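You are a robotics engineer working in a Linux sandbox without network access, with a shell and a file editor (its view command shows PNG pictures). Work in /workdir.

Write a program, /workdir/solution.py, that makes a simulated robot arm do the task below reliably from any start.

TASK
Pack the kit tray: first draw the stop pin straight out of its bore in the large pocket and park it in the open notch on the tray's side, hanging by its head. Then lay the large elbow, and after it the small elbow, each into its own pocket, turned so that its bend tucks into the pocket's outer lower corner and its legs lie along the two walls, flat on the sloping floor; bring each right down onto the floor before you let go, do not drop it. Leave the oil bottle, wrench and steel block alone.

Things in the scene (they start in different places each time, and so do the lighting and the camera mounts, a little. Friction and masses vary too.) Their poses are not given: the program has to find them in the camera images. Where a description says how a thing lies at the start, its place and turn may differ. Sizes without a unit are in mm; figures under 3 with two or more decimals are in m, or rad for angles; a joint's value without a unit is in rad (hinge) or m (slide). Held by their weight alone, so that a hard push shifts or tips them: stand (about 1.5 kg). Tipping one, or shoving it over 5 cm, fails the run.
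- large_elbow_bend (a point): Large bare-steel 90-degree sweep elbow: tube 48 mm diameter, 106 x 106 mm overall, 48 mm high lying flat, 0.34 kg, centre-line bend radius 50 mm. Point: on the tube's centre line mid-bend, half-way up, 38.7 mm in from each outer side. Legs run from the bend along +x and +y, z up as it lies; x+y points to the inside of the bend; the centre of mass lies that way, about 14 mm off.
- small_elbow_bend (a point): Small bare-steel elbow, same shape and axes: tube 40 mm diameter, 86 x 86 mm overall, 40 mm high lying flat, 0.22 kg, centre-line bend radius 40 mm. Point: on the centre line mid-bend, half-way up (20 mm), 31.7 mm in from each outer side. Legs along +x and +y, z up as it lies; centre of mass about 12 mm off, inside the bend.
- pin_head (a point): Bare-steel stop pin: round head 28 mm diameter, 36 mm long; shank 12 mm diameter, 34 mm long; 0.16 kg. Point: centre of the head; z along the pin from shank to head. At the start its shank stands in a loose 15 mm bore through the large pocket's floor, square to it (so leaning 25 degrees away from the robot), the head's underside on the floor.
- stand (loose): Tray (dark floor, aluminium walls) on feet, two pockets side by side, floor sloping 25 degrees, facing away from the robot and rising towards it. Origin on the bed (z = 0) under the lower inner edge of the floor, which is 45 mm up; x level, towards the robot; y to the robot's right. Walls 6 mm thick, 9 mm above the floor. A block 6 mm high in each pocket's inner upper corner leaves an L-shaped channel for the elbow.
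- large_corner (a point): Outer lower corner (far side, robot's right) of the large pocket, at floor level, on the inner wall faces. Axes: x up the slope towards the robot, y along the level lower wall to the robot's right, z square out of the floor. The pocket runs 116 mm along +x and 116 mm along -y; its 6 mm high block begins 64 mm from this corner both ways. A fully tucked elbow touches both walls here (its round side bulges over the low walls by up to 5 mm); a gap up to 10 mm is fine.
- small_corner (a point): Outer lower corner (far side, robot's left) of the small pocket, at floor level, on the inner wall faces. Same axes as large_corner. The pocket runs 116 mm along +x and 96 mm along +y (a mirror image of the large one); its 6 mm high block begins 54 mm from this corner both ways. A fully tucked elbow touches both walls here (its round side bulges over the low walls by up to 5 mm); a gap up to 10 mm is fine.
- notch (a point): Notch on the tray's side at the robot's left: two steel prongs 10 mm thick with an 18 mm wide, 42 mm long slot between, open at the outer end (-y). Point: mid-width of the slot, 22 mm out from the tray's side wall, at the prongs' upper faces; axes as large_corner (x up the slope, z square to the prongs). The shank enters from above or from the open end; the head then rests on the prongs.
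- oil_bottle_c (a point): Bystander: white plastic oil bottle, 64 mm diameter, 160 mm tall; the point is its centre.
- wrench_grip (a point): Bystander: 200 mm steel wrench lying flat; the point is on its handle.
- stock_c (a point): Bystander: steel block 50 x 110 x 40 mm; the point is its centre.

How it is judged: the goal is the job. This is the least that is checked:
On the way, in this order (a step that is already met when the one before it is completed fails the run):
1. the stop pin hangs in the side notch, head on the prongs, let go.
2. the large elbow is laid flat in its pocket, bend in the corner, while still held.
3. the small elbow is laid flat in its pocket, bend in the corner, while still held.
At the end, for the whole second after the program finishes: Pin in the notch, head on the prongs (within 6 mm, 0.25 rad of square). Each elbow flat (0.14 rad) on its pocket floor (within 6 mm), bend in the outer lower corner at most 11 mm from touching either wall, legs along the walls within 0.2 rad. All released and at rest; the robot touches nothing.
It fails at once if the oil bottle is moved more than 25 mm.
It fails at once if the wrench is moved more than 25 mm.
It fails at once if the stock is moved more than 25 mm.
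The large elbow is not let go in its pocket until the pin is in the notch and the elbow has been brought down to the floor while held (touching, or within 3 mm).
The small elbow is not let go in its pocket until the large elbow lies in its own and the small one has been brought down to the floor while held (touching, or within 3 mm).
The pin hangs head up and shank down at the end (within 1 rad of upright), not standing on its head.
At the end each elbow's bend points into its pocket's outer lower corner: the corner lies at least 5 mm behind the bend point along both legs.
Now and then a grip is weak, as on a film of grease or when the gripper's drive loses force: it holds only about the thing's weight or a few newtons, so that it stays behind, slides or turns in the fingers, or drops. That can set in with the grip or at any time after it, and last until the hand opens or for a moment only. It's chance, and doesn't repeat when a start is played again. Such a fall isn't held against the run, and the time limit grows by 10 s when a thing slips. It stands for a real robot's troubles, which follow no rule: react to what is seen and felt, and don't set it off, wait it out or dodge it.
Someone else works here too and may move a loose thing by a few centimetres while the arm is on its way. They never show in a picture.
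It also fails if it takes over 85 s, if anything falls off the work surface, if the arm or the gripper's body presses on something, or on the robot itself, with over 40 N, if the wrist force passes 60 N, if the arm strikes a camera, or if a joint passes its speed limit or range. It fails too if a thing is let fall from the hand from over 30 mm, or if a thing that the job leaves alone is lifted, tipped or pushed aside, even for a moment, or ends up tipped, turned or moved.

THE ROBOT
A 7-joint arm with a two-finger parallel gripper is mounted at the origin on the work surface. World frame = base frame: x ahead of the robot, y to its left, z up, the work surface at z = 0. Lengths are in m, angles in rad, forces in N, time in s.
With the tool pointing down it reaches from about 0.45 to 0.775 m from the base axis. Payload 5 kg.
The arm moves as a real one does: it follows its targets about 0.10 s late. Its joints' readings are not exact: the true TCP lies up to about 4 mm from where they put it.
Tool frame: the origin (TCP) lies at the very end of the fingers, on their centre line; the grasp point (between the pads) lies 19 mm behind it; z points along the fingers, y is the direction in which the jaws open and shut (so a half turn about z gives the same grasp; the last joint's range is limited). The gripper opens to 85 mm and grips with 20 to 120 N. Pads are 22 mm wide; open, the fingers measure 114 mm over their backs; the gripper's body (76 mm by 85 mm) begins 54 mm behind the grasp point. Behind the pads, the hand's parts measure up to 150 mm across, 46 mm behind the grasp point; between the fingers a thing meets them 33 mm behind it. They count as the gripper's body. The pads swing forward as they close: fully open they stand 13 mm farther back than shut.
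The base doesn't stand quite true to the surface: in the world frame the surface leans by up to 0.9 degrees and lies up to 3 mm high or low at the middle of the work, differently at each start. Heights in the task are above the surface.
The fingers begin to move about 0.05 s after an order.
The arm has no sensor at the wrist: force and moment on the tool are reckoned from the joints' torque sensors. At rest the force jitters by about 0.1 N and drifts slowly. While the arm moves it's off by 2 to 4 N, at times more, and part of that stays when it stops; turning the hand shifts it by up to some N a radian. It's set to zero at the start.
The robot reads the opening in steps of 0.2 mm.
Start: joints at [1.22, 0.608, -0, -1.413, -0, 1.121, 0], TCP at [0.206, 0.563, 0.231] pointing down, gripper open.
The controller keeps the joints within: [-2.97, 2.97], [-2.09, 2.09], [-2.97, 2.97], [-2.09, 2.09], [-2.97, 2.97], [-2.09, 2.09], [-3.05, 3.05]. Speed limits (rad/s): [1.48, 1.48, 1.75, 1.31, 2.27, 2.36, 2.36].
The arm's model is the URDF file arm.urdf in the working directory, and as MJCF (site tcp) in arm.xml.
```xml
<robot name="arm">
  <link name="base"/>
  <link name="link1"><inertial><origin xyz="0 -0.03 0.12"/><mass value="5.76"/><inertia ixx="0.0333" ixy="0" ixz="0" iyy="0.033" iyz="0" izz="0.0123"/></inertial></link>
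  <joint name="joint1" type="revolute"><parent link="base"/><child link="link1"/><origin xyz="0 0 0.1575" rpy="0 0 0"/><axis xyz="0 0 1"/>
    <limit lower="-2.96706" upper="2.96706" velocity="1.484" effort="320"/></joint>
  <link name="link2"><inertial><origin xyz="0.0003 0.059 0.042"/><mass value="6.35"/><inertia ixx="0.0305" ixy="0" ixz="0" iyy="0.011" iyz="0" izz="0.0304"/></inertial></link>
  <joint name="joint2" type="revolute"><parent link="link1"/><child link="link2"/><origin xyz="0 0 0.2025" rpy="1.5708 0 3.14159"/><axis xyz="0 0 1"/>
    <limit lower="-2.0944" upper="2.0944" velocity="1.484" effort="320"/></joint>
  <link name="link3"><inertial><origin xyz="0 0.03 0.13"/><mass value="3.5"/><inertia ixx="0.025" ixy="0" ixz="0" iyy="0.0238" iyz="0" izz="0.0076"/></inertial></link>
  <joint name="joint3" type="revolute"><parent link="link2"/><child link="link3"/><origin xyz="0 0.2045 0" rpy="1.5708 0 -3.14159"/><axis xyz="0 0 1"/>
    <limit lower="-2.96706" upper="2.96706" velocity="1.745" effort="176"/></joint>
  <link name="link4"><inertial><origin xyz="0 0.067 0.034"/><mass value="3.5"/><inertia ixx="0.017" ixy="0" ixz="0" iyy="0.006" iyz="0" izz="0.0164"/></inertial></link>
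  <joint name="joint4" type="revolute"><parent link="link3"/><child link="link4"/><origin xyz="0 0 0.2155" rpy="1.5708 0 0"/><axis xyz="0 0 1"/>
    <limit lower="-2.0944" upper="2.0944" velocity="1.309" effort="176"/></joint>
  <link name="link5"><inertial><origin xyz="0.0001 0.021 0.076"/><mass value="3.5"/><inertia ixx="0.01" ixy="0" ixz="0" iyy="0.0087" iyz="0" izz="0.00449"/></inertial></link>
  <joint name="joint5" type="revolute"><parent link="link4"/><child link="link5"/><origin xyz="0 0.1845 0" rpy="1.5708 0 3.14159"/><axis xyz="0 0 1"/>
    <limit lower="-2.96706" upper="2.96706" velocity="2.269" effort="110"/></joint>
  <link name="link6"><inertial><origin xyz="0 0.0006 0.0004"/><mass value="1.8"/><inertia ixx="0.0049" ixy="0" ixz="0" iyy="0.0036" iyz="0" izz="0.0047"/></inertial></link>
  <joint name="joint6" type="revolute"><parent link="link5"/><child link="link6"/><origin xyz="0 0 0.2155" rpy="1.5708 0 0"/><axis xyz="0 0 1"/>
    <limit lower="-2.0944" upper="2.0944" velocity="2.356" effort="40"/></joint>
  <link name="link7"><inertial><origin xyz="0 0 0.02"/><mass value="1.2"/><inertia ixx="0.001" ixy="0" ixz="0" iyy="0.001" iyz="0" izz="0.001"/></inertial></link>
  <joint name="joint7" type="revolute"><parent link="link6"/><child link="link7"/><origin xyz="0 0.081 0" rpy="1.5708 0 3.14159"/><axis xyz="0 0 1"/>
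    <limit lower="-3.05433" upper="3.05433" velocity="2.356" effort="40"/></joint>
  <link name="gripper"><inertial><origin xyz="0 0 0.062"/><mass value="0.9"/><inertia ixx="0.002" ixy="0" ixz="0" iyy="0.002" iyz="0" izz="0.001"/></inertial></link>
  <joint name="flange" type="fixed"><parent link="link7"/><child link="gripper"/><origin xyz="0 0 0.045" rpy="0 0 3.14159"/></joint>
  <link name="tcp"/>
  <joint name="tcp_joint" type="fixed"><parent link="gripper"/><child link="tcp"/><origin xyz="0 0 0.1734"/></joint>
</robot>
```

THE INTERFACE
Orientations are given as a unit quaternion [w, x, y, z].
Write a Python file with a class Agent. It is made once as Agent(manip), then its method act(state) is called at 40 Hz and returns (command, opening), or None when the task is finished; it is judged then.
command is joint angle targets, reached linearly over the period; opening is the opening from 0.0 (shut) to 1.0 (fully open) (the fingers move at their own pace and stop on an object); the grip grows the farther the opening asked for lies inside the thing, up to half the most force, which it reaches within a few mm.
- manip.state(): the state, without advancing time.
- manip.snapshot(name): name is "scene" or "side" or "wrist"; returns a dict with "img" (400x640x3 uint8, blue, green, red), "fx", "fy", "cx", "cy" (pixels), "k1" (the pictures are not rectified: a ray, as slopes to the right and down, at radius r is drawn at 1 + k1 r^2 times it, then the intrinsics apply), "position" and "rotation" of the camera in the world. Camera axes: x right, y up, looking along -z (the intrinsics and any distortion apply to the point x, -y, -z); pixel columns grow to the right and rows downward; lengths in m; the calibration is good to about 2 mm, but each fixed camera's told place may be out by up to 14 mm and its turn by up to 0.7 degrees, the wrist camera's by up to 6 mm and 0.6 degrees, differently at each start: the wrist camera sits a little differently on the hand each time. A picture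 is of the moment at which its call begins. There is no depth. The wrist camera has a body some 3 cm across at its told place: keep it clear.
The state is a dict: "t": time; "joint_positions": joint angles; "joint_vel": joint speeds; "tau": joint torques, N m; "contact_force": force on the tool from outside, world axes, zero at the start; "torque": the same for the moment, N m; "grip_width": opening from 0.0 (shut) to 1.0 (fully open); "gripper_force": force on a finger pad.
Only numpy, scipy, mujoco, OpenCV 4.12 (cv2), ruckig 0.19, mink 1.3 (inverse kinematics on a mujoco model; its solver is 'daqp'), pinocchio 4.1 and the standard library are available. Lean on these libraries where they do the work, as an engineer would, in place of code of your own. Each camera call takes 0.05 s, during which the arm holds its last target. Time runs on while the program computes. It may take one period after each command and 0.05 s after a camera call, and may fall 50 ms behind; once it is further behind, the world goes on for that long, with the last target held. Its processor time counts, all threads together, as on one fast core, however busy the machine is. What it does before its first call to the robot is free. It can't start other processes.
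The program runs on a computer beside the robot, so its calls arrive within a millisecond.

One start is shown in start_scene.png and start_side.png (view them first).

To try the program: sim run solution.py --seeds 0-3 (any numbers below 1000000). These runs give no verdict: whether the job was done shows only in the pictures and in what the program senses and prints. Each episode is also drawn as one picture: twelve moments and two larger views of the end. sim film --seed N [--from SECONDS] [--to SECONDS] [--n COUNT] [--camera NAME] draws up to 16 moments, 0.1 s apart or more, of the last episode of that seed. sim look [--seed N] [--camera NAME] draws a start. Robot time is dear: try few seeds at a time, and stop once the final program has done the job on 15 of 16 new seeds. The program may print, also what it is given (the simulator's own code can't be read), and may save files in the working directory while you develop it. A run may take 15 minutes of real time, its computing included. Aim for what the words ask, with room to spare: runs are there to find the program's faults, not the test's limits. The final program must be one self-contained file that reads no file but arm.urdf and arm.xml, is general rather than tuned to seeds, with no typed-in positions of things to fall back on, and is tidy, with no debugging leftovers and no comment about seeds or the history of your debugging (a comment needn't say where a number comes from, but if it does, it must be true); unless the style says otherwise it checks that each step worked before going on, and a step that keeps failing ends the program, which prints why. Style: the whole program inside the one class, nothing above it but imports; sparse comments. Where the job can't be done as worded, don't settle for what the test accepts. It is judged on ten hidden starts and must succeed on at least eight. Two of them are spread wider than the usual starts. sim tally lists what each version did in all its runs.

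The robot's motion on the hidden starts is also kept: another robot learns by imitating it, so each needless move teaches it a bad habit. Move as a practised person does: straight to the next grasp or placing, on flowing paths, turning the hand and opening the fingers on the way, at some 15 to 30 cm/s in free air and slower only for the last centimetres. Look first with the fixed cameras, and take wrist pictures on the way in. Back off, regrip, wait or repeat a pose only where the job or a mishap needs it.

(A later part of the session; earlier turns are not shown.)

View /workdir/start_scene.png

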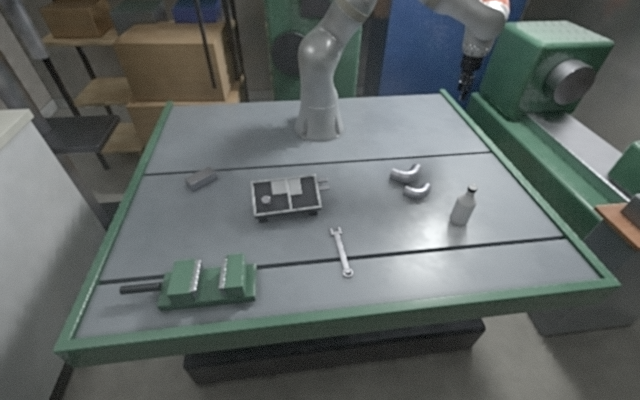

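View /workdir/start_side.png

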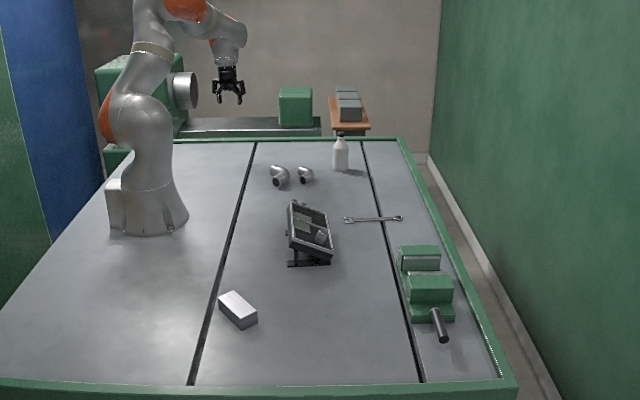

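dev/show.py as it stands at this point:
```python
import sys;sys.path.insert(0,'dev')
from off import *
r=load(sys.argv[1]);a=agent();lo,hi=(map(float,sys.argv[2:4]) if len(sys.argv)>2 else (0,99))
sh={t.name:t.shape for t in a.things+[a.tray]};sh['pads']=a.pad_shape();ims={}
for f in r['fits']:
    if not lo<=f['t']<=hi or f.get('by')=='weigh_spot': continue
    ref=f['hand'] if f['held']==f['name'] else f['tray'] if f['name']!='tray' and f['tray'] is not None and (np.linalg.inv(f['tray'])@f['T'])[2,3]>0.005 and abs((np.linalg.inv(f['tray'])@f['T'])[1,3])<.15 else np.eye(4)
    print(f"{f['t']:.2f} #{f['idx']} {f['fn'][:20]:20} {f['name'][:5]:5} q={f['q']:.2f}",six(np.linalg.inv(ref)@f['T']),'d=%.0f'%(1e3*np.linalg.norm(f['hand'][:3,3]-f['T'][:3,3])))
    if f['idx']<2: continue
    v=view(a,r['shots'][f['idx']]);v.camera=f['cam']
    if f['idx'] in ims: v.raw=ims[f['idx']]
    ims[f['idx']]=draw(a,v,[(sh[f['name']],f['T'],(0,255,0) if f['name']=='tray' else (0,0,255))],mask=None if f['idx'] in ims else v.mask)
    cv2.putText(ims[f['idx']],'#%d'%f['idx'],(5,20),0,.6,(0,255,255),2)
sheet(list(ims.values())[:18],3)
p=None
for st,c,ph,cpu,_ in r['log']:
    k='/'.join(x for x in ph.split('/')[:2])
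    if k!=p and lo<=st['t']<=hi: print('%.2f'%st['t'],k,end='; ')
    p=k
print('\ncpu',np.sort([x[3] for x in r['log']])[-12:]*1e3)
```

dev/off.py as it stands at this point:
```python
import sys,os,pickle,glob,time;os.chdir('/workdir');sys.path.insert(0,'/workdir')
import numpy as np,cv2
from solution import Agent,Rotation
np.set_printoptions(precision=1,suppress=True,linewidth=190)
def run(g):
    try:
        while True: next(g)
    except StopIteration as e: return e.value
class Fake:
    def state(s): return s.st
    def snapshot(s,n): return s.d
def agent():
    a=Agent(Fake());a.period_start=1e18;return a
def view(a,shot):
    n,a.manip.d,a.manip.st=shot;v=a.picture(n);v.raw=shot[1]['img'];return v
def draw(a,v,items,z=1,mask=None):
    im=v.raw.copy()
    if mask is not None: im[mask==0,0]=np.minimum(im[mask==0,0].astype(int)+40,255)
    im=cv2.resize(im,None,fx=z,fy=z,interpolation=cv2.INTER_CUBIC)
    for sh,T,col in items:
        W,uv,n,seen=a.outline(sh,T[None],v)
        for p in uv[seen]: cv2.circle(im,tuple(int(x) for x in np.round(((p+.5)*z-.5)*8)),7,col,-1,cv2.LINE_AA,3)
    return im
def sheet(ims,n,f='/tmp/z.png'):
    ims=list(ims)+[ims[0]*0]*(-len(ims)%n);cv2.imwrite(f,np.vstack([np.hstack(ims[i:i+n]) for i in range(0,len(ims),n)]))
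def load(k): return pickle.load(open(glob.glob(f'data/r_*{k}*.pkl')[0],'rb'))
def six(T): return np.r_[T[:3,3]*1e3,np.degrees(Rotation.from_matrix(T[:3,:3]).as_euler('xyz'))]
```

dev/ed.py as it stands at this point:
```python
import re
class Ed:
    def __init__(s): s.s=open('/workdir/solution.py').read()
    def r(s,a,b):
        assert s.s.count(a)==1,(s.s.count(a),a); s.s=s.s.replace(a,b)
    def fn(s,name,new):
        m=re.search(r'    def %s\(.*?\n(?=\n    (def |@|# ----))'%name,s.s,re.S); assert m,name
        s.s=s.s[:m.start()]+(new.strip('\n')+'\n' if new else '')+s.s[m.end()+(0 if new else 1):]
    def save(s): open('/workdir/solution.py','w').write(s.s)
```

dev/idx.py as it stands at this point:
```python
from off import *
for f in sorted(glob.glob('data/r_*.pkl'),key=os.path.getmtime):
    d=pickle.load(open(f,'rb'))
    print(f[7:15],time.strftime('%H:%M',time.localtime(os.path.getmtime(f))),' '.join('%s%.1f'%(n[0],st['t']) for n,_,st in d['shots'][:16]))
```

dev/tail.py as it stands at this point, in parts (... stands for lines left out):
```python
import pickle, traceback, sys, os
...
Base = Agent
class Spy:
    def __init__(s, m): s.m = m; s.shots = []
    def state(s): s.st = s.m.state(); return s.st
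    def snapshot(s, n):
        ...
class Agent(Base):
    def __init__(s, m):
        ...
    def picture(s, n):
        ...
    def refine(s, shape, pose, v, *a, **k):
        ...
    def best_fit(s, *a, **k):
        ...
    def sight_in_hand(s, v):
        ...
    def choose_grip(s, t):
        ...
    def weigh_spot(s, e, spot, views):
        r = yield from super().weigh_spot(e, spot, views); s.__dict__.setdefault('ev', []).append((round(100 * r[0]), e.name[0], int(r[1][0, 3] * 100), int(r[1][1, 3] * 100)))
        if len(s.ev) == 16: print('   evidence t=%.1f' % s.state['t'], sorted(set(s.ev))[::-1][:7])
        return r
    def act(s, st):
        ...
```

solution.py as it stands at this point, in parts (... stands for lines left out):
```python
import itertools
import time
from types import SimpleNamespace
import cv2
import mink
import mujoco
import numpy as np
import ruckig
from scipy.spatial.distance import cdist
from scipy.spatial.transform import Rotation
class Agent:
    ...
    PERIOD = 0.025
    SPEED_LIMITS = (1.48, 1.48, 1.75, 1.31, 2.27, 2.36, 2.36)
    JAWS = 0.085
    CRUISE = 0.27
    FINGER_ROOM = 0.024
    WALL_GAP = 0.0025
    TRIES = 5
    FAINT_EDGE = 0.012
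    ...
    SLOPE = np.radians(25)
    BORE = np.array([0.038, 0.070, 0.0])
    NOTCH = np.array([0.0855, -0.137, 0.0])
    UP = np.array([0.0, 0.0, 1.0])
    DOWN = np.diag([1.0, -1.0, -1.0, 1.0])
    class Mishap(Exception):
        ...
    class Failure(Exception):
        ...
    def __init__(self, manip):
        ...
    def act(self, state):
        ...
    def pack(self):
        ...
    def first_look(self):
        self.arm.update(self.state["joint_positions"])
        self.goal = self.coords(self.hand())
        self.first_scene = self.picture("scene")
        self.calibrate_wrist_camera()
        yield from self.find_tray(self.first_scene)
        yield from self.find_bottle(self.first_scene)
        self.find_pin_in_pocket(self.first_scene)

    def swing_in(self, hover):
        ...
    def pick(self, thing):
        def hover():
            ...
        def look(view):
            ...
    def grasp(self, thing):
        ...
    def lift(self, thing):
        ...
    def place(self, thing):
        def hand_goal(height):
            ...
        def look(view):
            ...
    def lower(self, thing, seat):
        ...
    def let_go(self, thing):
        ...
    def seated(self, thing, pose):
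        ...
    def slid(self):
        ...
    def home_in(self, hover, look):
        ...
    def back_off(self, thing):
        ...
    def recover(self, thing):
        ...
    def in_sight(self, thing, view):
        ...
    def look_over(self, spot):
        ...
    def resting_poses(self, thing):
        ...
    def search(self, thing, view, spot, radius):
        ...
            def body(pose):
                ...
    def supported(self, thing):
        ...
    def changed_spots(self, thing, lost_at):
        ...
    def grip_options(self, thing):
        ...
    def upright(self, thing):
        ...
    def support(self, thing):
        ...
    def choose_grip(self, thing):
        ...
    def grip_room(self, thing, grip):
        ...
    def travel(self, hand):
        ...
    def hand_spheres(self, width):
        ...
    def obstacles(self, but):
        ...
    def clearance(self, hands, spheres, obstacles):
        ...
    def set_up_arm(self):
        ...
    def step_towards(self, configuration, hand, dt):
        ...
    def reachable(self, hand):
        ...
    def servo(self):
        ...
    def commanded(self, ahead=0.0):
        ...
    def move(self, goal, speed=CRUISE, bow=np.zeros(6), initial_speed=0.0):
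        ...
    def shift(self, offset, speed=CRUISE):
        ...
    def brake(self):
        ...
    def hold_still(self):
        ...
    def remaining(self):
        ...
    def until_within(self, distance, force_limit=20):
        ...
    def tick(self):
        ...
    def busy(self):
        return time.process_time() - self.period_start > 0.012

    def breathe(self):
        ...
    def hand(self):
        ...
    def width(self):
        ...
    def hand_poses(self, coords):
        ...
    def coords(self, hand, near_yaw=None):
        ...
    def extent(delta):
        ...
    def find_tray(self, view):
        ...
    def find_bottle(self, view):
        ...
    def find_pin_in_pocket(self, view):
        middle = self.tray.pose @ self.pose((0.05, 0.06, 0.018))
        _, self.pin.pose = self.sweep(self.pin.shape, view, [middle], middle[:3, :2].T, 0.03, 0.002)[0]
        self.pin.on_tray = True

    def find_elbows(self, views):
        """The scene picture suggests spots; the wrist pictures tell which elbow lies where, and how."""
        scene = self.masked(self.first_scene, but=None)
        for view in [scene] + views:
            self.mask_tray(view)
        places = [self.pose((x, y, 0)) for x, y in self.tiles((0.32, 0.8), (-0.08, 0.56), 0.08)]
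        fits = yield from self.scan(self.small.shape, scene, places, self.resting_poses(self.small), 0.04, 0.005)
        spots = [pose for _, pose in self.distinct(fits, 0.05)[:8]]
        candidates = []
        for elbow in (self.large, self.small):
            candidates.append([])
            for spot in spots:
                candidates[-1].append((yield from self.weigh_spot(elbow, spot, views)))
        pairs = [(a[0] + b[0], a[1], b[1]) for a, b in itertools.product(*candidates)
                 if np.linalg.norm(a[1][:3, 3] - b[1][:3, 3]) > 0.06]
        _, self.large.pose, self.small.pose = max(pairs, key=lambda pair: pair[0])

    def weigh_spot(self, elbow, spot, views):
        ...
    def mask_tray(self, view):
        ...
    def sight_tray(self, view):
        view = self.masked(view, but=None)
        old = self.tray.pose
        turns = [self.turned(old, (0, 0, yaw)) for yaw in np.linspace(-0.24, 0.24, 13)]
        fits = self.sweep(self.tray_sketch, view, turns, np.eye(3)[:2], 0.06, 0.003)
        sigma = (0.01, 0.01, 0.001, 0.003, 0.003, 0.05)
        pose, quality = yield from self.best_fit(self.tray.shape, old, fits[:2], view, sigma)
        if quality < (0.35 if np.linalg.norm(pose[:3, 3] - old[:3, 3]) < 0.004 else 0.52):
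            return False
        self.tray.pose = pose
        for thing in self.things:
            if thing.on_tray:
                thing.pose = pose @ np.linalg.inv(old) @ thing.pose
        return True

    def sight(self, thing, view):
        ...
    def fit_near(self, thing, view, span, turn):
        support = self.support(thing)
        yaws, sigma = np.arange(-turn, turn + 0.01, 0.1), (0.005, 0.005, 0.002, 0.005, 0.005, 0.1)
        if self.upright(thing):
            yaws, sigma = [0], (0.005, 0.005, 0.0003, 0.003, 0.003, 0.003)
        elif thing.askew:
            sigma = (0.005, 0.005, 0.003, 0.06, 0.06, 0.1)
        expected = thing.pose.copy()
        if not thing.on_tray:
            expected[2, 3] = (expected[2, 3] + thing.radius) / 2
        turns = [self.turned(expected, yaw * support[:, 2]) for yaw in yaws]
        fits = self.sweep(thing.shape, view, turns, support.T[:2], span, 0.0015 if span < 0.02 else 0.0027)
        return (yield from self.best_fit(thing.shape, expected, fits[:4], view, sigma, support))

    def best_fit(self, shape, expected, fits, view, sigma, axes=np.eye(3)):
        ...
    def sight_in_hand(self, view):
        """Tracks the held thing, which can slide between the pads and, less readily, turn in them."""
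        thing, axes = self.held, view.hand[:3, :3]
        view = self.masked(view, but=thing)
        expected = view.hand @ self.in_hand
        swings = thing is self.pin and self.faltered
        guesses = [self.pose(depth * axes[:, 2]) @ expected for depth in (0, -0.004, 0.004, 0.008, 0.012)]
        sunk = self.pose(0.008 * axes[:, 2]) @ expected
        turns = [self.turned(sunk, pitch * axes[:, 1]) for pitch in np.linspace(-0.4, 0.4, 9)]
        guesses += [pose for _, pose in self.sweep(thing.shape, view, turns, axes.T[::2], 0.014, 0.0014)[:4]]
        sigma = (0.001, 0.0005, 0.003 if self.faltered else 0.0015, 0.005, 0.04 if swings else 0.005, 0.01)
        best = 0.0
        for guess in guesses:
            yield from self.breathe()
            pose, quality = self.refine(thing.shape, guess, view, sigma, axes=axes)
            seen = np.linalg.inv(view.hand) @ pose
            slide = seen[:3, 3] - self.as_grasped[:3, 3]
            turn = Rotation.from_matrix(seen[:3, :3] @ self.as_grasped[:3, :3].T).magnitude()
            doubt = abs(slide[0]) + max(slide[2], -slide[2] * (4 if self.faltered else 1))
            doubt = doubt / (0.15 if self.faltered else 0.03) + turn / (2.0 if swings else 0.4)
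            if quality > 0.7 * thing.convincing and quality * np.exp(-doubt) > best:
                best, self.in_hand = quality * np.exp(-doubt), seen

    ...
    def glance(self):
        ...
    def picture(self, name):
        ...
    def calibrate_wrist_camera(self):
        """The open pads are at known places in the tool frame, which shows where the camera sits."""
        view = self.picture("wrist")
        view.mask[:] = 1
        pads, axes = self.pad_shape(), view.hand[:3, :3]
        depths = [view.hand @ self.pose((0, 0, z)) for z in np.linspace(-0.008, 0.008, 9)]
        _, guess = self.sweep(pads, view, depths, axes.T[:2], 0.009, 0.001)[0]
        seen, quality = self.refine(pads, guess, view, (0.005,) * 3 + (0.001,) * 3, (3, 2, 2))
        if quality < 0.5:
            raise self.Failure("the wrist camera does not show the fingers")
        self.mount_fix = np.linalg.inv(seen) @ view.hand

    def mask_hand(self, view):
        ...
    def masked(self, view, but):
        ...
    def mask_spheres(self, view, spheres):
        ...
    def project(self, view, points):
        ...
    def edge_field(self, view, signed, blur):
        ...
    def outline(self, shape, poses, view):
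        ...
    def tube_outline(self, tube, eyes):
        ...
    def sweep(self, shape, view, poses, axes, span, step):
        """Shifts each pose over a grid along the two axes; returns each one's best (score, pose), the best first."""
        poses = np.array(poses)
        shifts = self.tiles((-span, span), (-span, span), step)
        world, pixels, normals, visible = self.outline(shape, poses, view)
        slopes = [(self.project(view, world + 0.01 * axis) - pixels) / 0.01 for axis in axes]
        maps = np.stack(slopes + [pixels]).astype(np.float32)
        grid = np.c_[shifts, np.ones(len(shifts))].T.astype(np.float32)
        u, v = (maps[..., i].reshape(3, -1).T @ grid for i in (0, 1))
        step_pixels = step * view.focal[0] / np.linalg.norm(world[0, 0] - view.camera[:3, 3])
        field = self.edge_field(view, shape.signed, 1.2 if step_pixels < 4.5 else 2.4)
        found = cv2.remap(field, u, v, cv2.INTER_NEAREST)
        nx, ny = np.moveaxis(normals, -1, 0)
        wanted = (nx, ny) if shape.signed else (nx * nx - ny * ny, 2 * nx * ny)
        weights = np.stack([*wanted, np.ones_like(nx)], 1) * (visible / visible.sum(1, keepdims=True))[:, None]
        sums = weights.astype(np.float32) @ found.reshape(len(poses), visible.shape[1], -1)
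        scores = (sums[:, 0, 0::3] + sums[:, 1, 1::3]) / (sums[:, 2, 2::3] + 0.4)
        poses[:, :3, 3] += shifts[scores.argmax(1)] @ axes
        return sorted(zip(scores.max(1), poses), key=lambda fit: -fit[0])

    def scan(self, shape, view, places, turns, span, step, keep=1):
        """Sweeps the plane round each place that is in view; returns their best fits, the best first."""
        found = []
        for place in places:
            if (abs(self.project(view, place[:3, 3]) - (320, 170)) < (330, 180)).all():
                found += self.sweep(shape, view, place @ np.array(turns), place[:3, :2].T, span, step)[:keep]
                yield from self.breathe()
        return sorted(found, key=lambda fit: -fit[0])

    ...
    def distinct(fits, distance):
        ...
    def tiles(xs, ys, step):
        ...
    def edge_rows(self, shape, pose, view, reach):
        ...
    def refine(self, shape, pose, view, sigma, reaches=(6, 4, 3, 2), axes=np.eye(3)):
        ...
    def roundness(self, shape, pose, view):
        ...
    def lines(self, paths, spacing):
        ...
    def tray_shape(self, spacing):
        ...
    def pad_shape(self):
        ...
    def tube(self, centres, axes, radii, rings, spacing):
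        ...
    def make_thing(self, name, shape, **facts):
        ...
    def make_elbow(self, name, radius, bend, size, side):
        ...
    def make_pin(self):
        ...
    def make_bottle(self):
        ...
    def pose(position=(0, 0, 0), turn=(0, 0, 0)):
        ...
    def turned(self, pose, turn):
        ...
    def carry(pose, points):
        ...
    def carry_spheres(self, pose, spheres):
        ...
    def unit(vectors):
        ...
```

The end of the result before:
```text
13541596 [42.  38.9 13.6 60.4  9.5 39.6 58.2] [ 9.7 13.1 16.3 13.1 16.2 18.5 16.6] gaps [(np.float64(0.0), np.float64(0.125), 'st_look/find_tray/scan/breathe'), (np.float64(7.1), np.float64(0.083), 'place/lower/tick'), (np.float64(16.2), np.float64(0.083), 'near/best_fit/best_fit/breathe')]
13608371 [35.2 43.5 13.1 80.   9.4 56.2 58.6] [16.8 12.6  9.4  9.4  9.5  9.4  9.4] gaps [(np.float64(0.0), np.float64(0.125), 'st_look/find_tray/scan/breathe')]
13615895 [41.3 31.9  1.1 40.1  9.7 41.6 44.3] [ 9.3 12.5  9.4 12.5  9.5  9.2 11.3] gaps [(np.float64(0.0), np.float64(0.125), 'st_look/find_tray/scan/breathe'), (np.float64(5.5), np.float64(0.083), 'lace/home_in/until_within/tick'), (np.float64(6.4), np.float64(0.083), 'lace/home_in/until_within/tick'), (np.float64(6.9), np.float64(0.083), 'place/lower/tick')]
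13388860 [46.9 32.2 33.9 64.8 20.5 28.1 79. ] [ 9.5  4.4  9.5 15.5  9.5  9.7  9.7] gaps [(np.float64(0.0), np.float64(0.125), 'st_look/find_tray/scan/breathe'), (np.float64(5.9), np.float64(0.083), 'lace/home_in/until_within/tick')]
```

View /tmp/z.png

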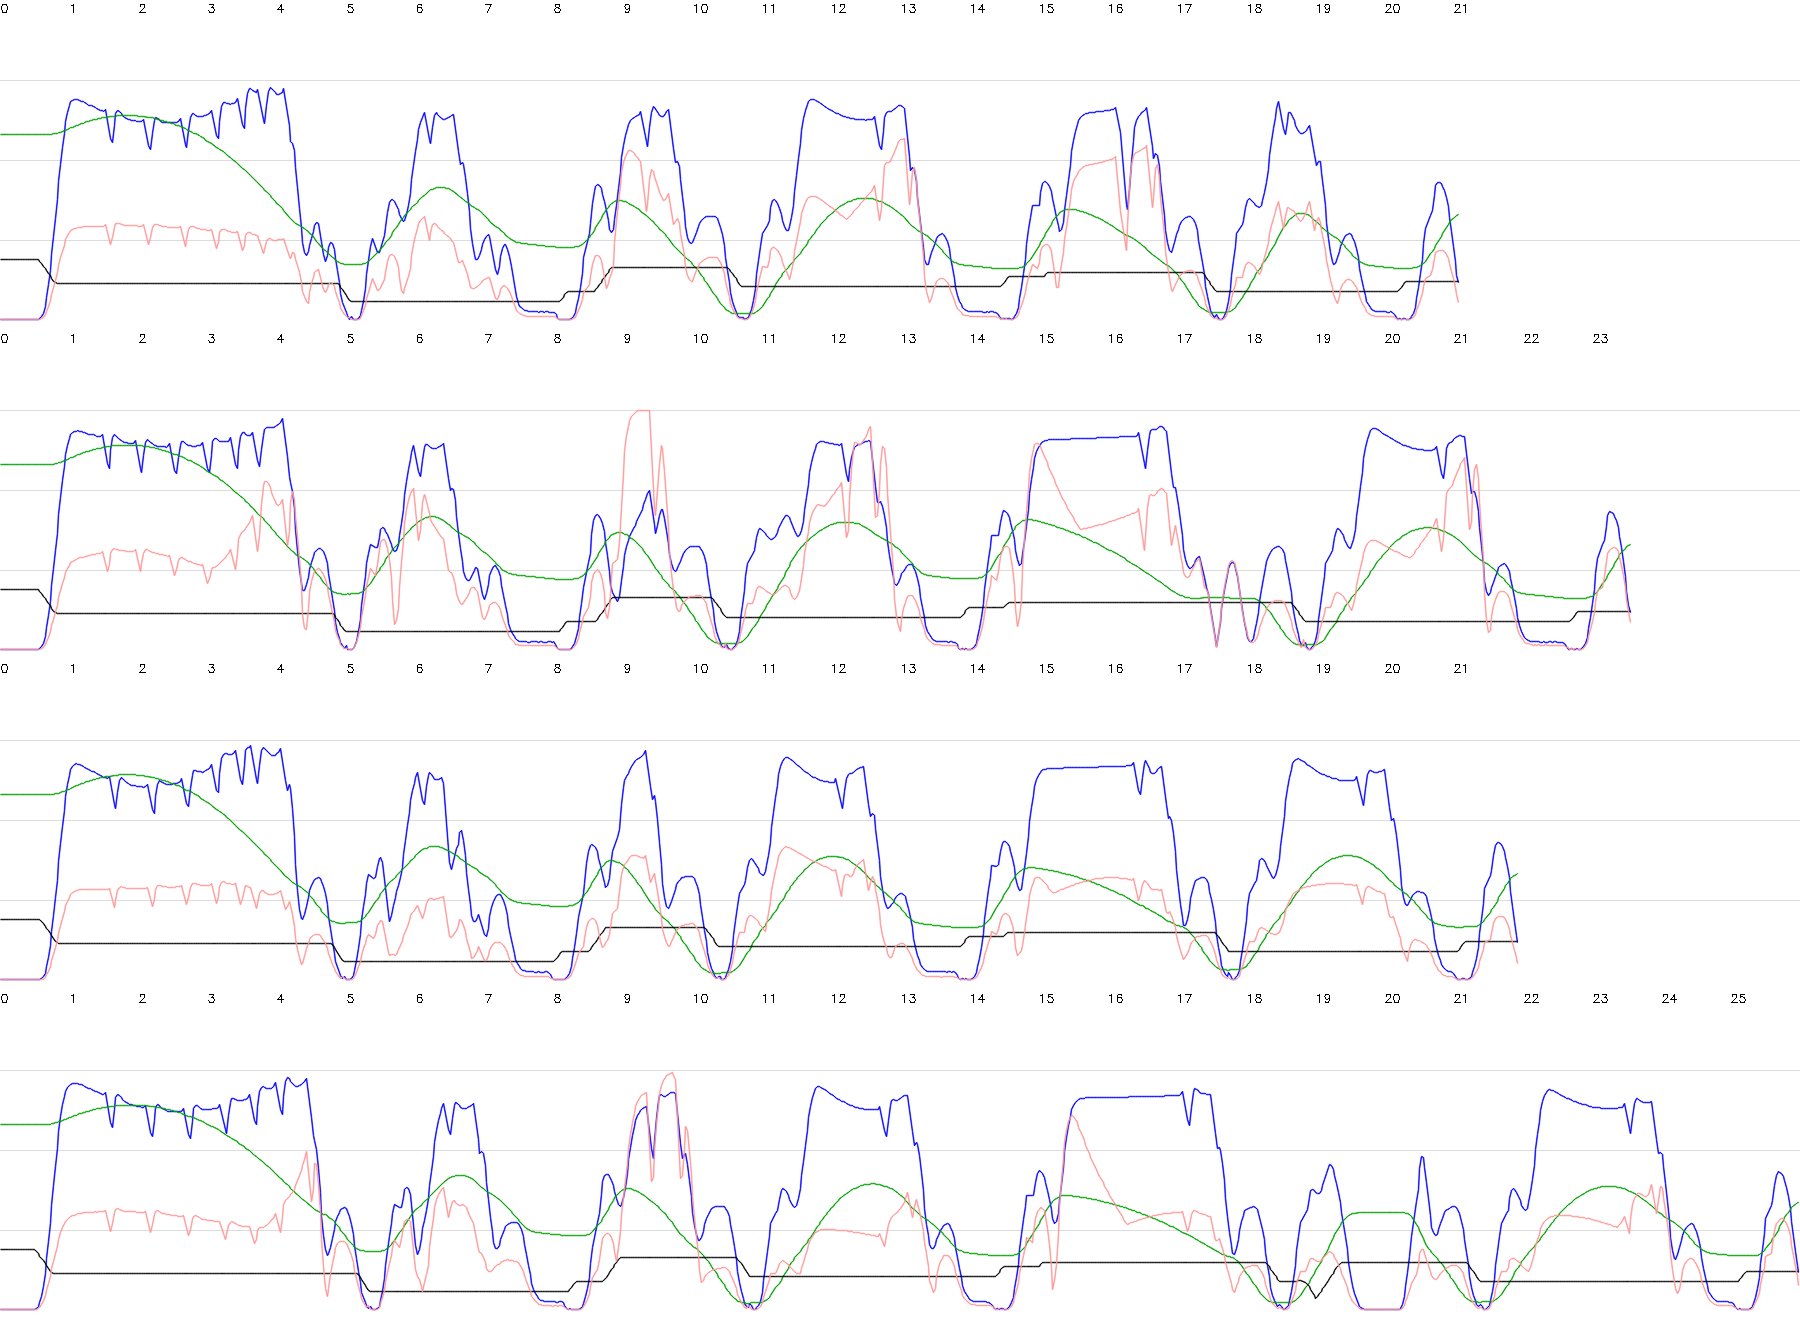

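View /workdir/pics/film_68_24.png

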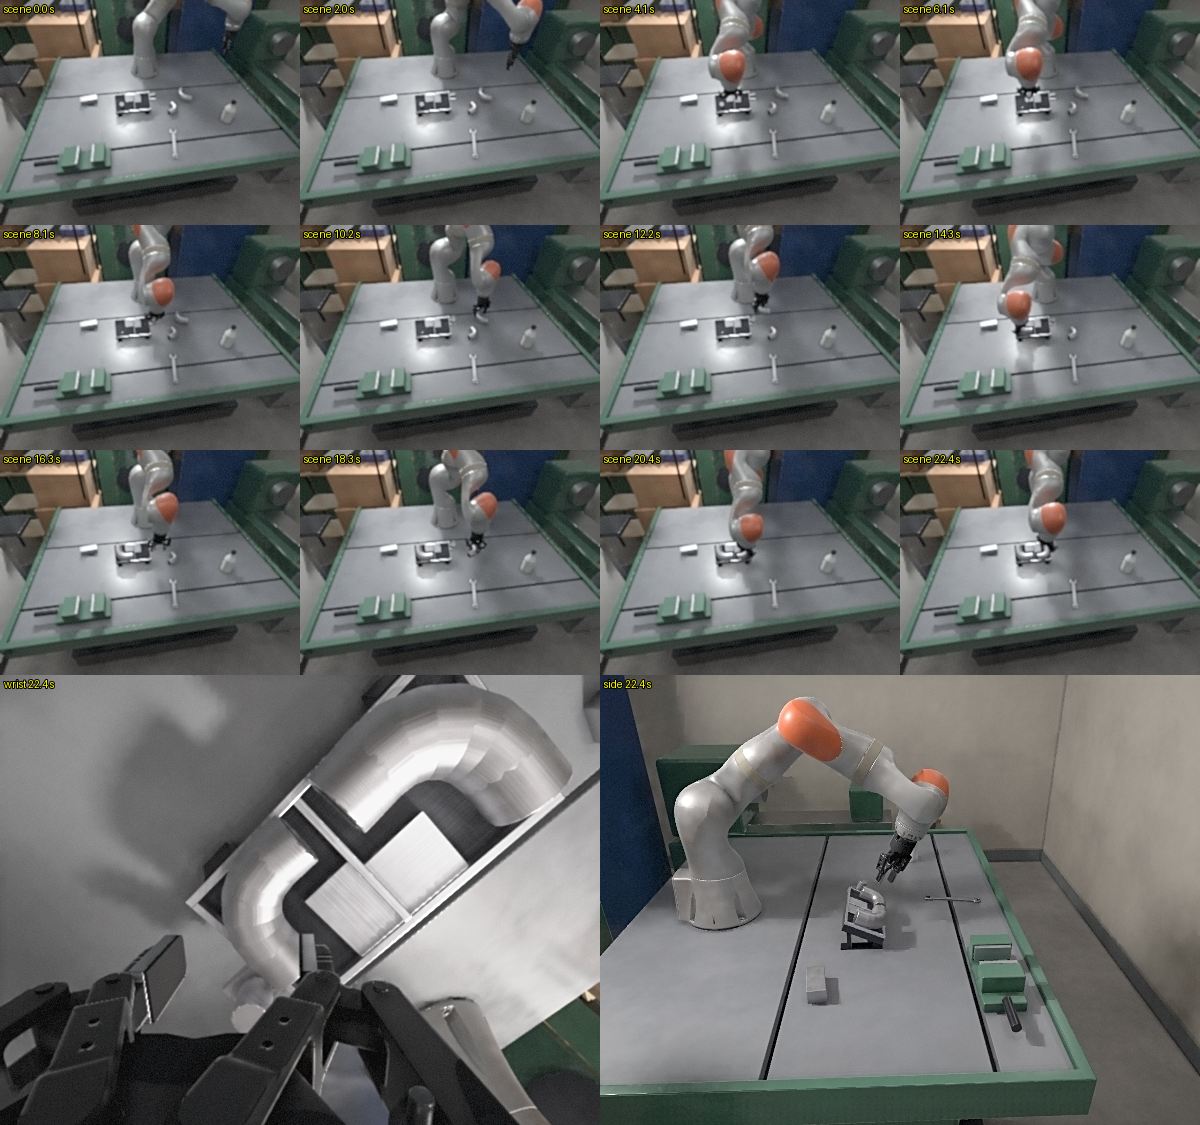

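```bash
cd /workdir/dev && export OPENBLAS_NUM_THREADS=1; python show.py 13608371 16 18.3
```

View /tmp/z.png

```text
16.45 #19 best 30 30 29 0 28   small q=0.30 [427.3 355.9  18.4  -0.1   0.  105.4] d=184
16.93 #20 best 25 11 28 25 25  small q=0.28 [401.7 379.5  19.4  -0.1  -0.   96.8] d=108
17.40 #21 best 11 37 36 13 14  small q=0.37 [422.  353.9  18.4  -0.1   0.  105.8] d=49
17.88 #22 best 37 37 38 36 19  small q=0.37 [423.8 352.   17.9  -0.1   0.  106.1] d=48
17.98 pick/until_within; 
cpu [43.2 43.5 45.5 48.5 50.8 54.5 57.8 77.  85.7 90.1 93.4 97.4]
```

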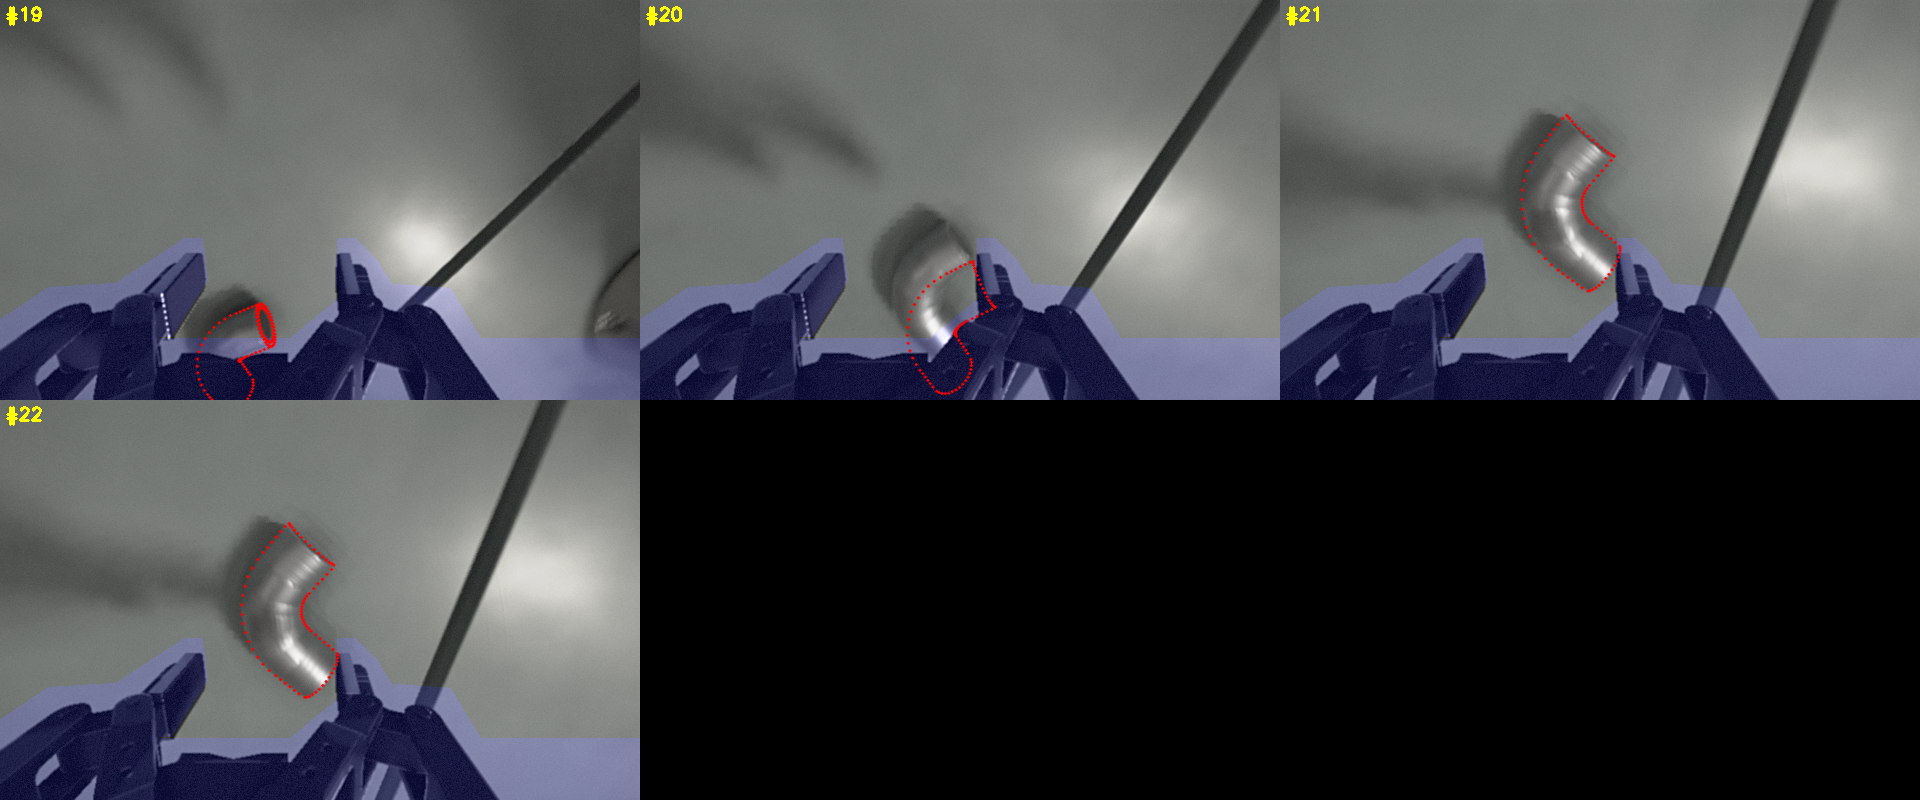

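```bash
cd /workdir/dev && export OPENBLAS_NUM_THREADS=1; cat > near.py <<'E'
from off import *
from multiprocessing import Pool
def one(f):
    d=pickle.load(open(f,'rb'));a=agent();a.mount_fix=d['fix'];rng=np.random.default_rng(0);out=[]
    for th in (a.large,a.small):
        F=[]
        for x in d['fits']:
            if x['held']==th.name: break
            if x.get('by')=='fit_near' and x['name']==th.name: F.append(x)
        if not F or F[-1]['q']<.25 or F[-1]['T'][2,3]>.035: continue
        true=F[-1]['T'];F=F[-4:]
        for x in F:
            v=view(a,d['shots'][x['idx']]);v.mask=np.unpackbits(x['mask']).reshape(400,640)
            dist=np.linalg.norm(v.hand[:3,3]-true[:3,3])
            if dist>.16 and x is not F[-1] and np.linalg.norm(x['T'][:2,3]-true[:2,3])>.015 and x['q']>.35: continue
            for k in range(4):
                ang=rng.uniform(0,6.3);r=(.003,.006,.03,.035)[k]
                th.pose=a.pose((r*np.cos(ang),r*np.sin(ang),0))@a.turned(true,(0,0,rng.normal()*(.03 if k<2 else .15)))
                C=[]
                def bf(shape,exp,fits,v,sigma,axes):
                    for g in [exp]+[p for _,p in fits]:
                        T,q=a.refine(shape,g,v,sigma,axes=axes)
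                        C.append((q,a.roundness(shape,T,v),np.linalg.norm(T[:2,3]-true[:2,3])))
                    return None;yield
                a.best_fit=bf;run(a.fit_near(th,v,.055,.6));out.append((dist,k,C,f[7:15],x['idx']))
    return out
if __name__=='__main__':
    if len(sys.argv)>1: pickle.dump(sum(Pool(4).map(one,glob.glob('data/r_*.pkl')),[]),open('/tmp/near.pkl','wb'))
    R=pickle.load(open('/tmp/near.pkl','rb'))
    for nm,m in [('q',lambda q,r:q),('.5',lambda q,r:q*(1+r)/2),('.25',lambda q,r:q*(1+3*r)/4),('r',lambda q,r:q*r)]:
      for thr in (0,1):
        res={}
        for dist,k,C,key,i in R:
            s=np.array([m(*c[:2]) for c in C]);s2=s.copy();s2[0]*=1.1;b=s2.argmax();c=C[b]
            seen=(s[b] if thr else c[0])>.18
            z=res.setdefault((dist>.14,k>=2),[0,0,0]);z[2 if not seen else int(c[2]>.012)]+=1
        print(nm,thr,sorted(res.items()))
E
time python near.py 1 | sed 's/np.True_/far/g;s/np.False_/near/g'
```

```text
q 0 [((near, False), [124, 2, 0]), ((near, True), [124, 2, 0]), ((far, False), [92, 4, 2]), ((far, True), [92, 5, 1])]
q 1 [((near, False), [124, 2, 0]), ((near, True), [124, 2, 0]), ((far, False), [92, 4, 2]), ((far, True), [92, 5, 1])]
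.5 0 [((near, False), [125, 1, 0]), ((near, True), [124, 2, 0]), ((far, False), [93, 3, 2]), ((far, True), [93, 4, 1])]
.5 1 [((near, False), [124, 1, 1]), ((near, True), [124, 0, 2]), ((far, False), [90, 1, 7]), ((far, True), [89, 2, 7])]
.25 0 [((near, False), [124, 2, 0]), ((near, True), [124, 2, 0]), ((far, False), [92, 4, 2]), ((far, True), [92, 5, 1])]
.25 1 [((near, False), [123, 2, 1]), ((near, True), [124, 0, 2]), ((far, False), [74, 0, 24]), ((far, True), [73, 1, 24])]
r 0 [((near, False), [124, 2, 0]), ((near, True), [124, 2, 0]), ((far, False), [94, 2, 2]), ((far, True), [87, 7, 4])]
r 1 [((near, False), [119, 2, 5]), ((near, True), [120, 0, 6]), ((far, False), [62, 0, 36]), ((far, True), [60, 0, 38])]

real	0m8.235s
user	0m25.391s
sys	0m2.966s
```

```bash
cd /workdir/dev && cat > /tmp/e.py <<'E'
import sys;sys.path.insert(0,'/workdir/dev')
from ed import Ed
e=Ed()
e.r('''        return (yield from self.best_fit(thing.shape, expected, fits[:4], view, sigma, support))
''','''        shading = 0 if thing is self.pin or thing.on_tray else 0.5
        return (yield from self.best_fit(thing.shape, expected, fits[:4], view, sigma, support, shading))
''')
e.fn('best_fit','''
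    def best_fit(self, shape, expected, fits, view, sigma, axes=np.eye(3), shading=0):
        """Refines the expected pose and the swept fits; one of those must be clearly better to win.

        Shading is the share of the quality that depends on the inside looking round."""
        results = []
        for guess in [expected] + [pose for _, pose in fits]:
            pose, quality = self.refine(shape, guess, view, sigma, axes=axes)
            if shading:
                quality *= 1 - shading + shading * self.roundness(shape, pose, view)
            results.append((pose, quality))
            yield from self.breathe()
        best = max(results, key=lambda result: result[1])
        return best if best[1] > 1.1 * results[0][1] else results[0]
''')
e.save()
E
python /tmp/e.py; export OPENBLAS_NUM_THREADS=1; cat > slices.py <<'E'
from off import *
d=load('13615895');a=agent();a.mount_fix=d['fix'];a.state=d['shots'][0][2]
a.first_scene=view(a,d['shots'][0]);run(a.find_tray(a.first_scene));run(a.find_bottle(a.first_scene));a.find_pin_in_pocket(a.first_scene)
t=time.process_time();views=[view(a,s) for s in d['shots'][2:7]];print('pic',(time.process_time()-t)/5)
g=a.find_elbows(views);T=[]
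while True:
    a.period_start=time.process_time()
    try: next(g)
    except StopIteration: break
    T.append(time.process_time()-a.period_start)
print(len(T),sum(T),np.array(T)*1e3)
print([(round(l[0]['t'],2),round(l[3]*1e3),l[2][-30:]) for l in d['log'] if l[3]>.024])
E
python slices.py
```

```text
pic 0.0037341579999999874
109 2.676132079000002 [20.5 19.6 17.8 18.7 18.2 21.5 12.3 22.4 21.5 12.4 19.7 23.1 21.3 20.8 21.3 20.  23.5 21.4 21.4 23.2 20.  20.9 18.5 21.7 22.8 21.8 21.2 22.7 23.2 22.3 24.3 23.1 22.5 57.4 16.  39.5 14.9
 37.5 14.6 31.4 14.6 37.  14.2 33.1 14.9 32.8 14.  28.  14.2 31.3 15.7 29.8 14.7 25.5 40.7 32.3 32.1 31.4 12.1 29.7 33.  41.2 34.7 36.8 13.3 28.7 39.1 44.8 13.1 26.1 12.9 25.4 15.4 32.1
 14.6 32.4 13.2 31.2 13.2 28.1 12.9 24.7 13.3 24.6 13.1 36.1 14.4 26.5 15.6 33.  14.3 31.7 12.3 29.  37.5 25.6 30.5 13.6 27.4 35.5 13.  30.1 36.9 45.7 35.6 36.8 44.5 13.8 23.9]
[(0.0, 71, 'st_look/find_tray/scan/breathe'), (3.4, 65, 'pick/home_in/until_within/tick'), (3.62, 70, 'tray/best_fit/best_fit/breathe'), (4.05, 41, 'tray/best_fit/best_fit/breathe'), (4.55, 38, 'pick/until_within/tick'), (4.6, 40, 'pick/until_within/tick'), (4.65, 34, 'pick/until_within/tick'), (4.7, 33, 'pick/until_within/tick'), (4.75, 42, 'pick/grasp'), (4.8, 34, 'pick/grasp'), (4.85, 38, 'pick/grasp'), (4.95, 32, 'pick/grasp'), (5.0, 29, 'pick/lift/until_within/tick'), (5.05, 29, 'pick/lift/until_within/tick'), (5.15, 26, 'pick/lift/until_within/tick'), (5.17, 39, 'pick/lift/until_within/tick'), (5.2, 26, 'pick/lift/until_within/tick'), (5.22, 29, 'pick/lift/until_within/tick'), (5.28, 26, 'pick/lift/until_within/tick'), (5.3, 36, 'pick/lift/glance/tick'), (5.47, 33, 'lace/home_in/until_within/tick'), (5.5, 29, 'lace/home_in/until_within/tick'), (5.53, 43, 'lace/home_in/until_within/tick'), (5.61, 32, 'lace/home_in/until_within/tick'), (5.63, 30, 'lace/home_in/until_within/tick'), (5.66, 32, 'lace/home_in/until_within/tick'), (5.73, 40, 'lace/home_in/until_within/tick'), (5.78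, 34, 'lace/home_in/until_within/tick'), (5.83, 30, 'lace/home_in/until_within/tick'), (5.88, 32, 'lace/home_in/until_within/tick'), (5.93, 29, 'lace/home_in/until_within/tick'), (5.98, 35, 'lace/home_in/until_within/tick'), (6.03, 29, '_in_hand/sight_in_hand/breathe'), (6.13, 37, 'tray/best_fit/best_fit/breathe'), (6.16, 40, 'lace/home_in/until_within/tick'), (6.21, 31, 'lace/home_in/until_within/tick'), (6.26, 33, 'lace/home_in/until_within/tick'), (6.31, 31, 'lace/home_in/until_within/tick'), (6.36, 28, 'lace/home_in/until_within/tick'), (6.38, 40, 'lace/home_in/until_within/tick'), (6.41, 39, 'lace/home_in/until_within/tick'), (6.49, 34, 'place/home_in/glance/tick'), (6.52, 26, '_in_hand/sight_in_hand/breathe'), (6.62, 45, 'tray/best_fit/best_fit/breathe'), (6.67, 37, 'place/lower/tick'), (6.72, 25, 'place/lower/tick'), (6.74, 32, 'place/lower/tick'), (6.79, 29, 'place/lower/tick'), (6.82, 38, 'place/lower/tick'), (6.87, 25, 'place/lower/tick'), (6.89, 33, 'place/lower/tick'), (6.92, 40, 'place/lower/tick'), (7.0, 39, 'place/lower/tick'), (7.05, 26, 'place/lower/tick'), (8.35, 33, 'tray/best_fit/best_fit/breathe'), (8.85, 100, 'near/best_fit/best_fit/breathe'), (9.32, 72, 'near/best_fit/best_fit/breathe'), (10.68, 30, '_in_hand/sight_in_hand/breathe'), (12.07, 25, '_in_hand/sight_in_hand/breathe'), (12.18, 43, 'tray/best_fit/best_fit/breathe'), (12.47, 26, '_in_hand/sight_in_hand/breathe'), (12.57, 38, 'tray/best_fit/best_fit/breathe'), (14.32, 30, 'tray/best_fit/best_fit/breathe'), (16.38, 55, 'near/best_fit/best_fit/breathe'), (16.77, 76, 'near/best_fit/best_fit/breathe'), (19.7, 42, 'tray/best_fit/best_fit/breathe'), (20.0, 26, '_in_hand/sight_in_hand/breathe'), (20.1, 39, 'tray/best_fit/best_fit/breathe'), (21.45, 40, 'tray/best_fit/best_fit/breathe')]
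```

```bash
cd /workdir/dev && cp ../solution.py v_b.py && cat > /tmp/e.py <<'E'
import sys;sys.path.insert(0,'/workdir/dev')
from ed import Ed
e=Ed()
e.r('''        """Shifts each pose over a grid along the two axes; returns each one's best (score, pose), the best first."""
        poses = np.array(poses)
        shifts = self.tiles((-span, span), (-span, span), step)
''','''        """Shifts each pose over a grid along the two axes; returns each one's best (score, pose), the best first."""
        shifts = self.tiles((-span, span), (-span, span), step)
        batch = max(1, 5000 // len(shifts))
        fits = []
        for first in range(0, len(poses), batch):
            fits += self.best_shifts(shape, view, np.array(poses[first:first + batch]), axes, shifts, step)
            yield from self.breathe()
        return sorted(fits, key=lambda fit: -fit[0])

    def best_shifts(self, shape, view, poses, axes, shifts, step):
''')
e.r("        return sorted(zip(scores.max(1), poses), key=lambda fit: -fit[0])","        return zip(scores.max(1), poses)")
e.r('''                found += self.sweep(shape, view, place @ np.array(turns), place[:3, :2].T, span, step)[:keep]
                yield from self.breathe()
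''','''                fits = yield from self.sweep(shape, view, place @ np.array(turns), place[:3, :2].T, span, step)
                found += fits[:keep]
''')
e.r('''        _, self.pin.pose = self.sweep(self.pin.shape, view, [middle], middle[:3, :2].T, 0.03, 0.002)[0]
        self.pin.on_tray = True''','''        fits = yield from self.sweep(self.pin.shape, view, [middle], middle[:3, :2].T, 0.03, 0.002)
        self.pin.pose, self.pin.on_tray = fits[0][1], True''')
e.r("        self.find_pin_in_pocket(","        yield from self.find_pin_in_pocket(")
e.r("        self.calibrate_wrist_camera()","        yield from self.calibrate_wrist_camera()")
e.r("fits = self.sweep(self.tray_sketch","fits = yield from self.sweep(self.tray_sketch")
e.r("fits = self.sweep(thing.shape, view, turns, support","fits = yield from self.sweep(thing.shape, view, turns, support")
e.r('''        guesses += [pose for _, pose in self.sweep(thing.shape, view, turns, axes.T[::2], 0.014, 0.0014)[:4]]
''','''        fits = yield from self.sweep(thing.shape, view, turns, axes.T[::2], 0.014, 0.0014)
        guesses += [pose for _, pose in fits[:4]]
''')
e.r('''        _, guess = self.sweep(pads, view, depths, axes.T[:2], 0.009, 0.001)[0]
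        seen, quality = self.refine(pads, guess,''','''        fits = yield from self.sweep(pads, view, depths, axes.T[:2], 0.009, 0.001)
        seen, quality = self.refine(pads, fits[0][1],''')
e.r('''        spots = [pose for _, pose in self.distinct(fits, 0.05)[:8]]
        candidates = []
        for elbow in (self.large, self.small):
            candidates.append([])
            for spot in spots:
                candidates[-1].append((yield from self.weigh_spot(elbow, spot, views)))
        pairs = [(a[0] + b[0], a[1], b[1]) for a, b in itertools.product(*candidates)
''','''        as_small, as_large = [], []
        for _, spot in self.distinct(fits, 0.05)[:8]:
            as_small.append((yield from self.weigh_spot(self.small, spot, views)))
        for _, spot in self.distinct(sorted(as_small, key=lambda fit: -fit[0]), 0.05)[:4]:
            as_large.append((yield from self.weigh_spot(self.large, spot, views)))
        pairs = [(a[0] + b[0], a[1], b[1]) for a, b in itertools.product(as_large, as_small)
''')
e.r("return time.process_time() - self.period_start > 0.012","return time.process_time() - self.period_start > 0.015")
e.save()
E
python /tmp/e.py; export OPENBLAS_NUM_THREADS=1; sed -i 's/;a.find_pin_in_pocket(a.first_scene)/;run(a.find_pin_in_pocket(a.first_scene))/; $d' slices.py; python slices.py; sed -i 's/len(s.ev) == 16/len(s.ev) == 12/' tail.py
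cat > ident4.py <<'E'
from off import *
from multiprocessing import Pool
def one(f):
    d=pickle.load(open(f,'rb'));a=agent();a.mount_fix=d['fix'];a.state=d['shots'][0][2]
    a.first_scene=view(a,d['shots'][0]);run(a.find_tray(a.first_scene));run(a.find_bottle(a.first_scene));run(a.find_pin_in_pocket(a.first_scene))
    run(a.find_elbows([view(a,s) for s in d['shots'][2:7]]));o=f[7:15]
    for th in (a.large,a.small):
        T=next((x['T'] for x in d['fits'] if x.get('by')=='fit_near' and x['name']==th.name),None)
        if T is not None: o+='  %3.0f mm %3.0f deg'%(1e3*np.linalg.norm(T[:2,3]-th.pose[:2,3]),np.degrees(np.arccos(min(1,T[:3,1]@th.pose[:3,1]))))
    return o
print('\n'.join(Pool(4).map(one,glob.glob('data/r_*.pkl'))))
E
python ident4.py
```

```text
pic 0.0034049079999999956
108 2.025052938999999 [15.3 17.3 16.5 19.8 15.6 15.4 15.2 16.7 15.6 16.4 16.2 15.9 17.2 15.3 16.4 18.2 17.7 18.4 20.1 17.8 16.6 16.2 19.9 15.6 17.  15.7 16.1 18.  17.5 18.2 17.8 19.3 15.4 30.5 16.9 15.7 17.5
 17.3 33.2 18.5 31.4 15.9 25.2 17.8 23.9 16.6 25.7 19.8 25.4 18.3 16.8 17.9 16.6 19.4 17.4 21.6 17.7 19.3 17.8 15.5 19.6 15.1 21.1 15.9 21.  15.5 20.6 18.5 17.  17.6 23.4 15.8 19.8 24.1
 16.1 17.8 18.1 20.6 17.6 17.1 15.7 23.4 19.9 19.8 15.2 23.9 17.9 21.9 16.8 25.3 17.6 23.9 18.  17.3 17.3 25.9 18.5 19.  18.2 22.  16.  22.2 16.3 17.2 15.6 21.  15.2 21.6]
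13905246    1 mm   4 deg    6 mm   1 deg
13616142    3 mm   1 deg    6 mm   1 deg
13510136   43 mm   1 deg    2 mm   0 deg
13585916    2 mm   0 deg    2 mm   1 deg
13600314    2 mm   0 deg    2 mm   2 deg
13615895   32 mm   1 deg    2 mm   0 deg
13624414    1 mm   0 deg    2 mm   1 deg
13587115    2 mm   0 deg    2 mm   1 deg
13366479    7 mm   4 deg    4 mm   0 deg
13647507    1 mm   1 deg    1 mm   2 deg
13768997   24 mm   0 deg    2 mm   1 deg
13453863    4 mm   3 deg    4 mm   6 deg
13388860    3 mm   1 deg   42 mm  17 deg
13541596    2 mm   1 deg    2 mm   0 deg
13628291    8 mm   3 deg   11 mm   5 deg
13455884   31 mm   1 deg    6 mm   1 deg
13610574    3 mm   1 deg   37 mm  21 deg
13760848   30 mm   0 deg    3 mm   1 deg
13541840   24 mm   2 deg    5 mm   1 deg
13825878    3 mm   1 deg    3 mm   2 deg
13448658   22 mm   8 deg    3 mm   1 deg
13593922   22 mm   0 deg    2 mm   0 deg
13507901   23 mm   1 deg
13711524    1 mm   0 deg    1 mm   2 deg
13682285    5 mm   1 deg   54 mm  20 deg
13346041    4 mm   1 deg    7 mm   3 deg
13608371   10 mm   2 deg    4 mm   1 deg
13622930    4 mm   0 deg    5 mm   2 deg
13589302    5 mm   1 deg    5 mm   0 deg
```

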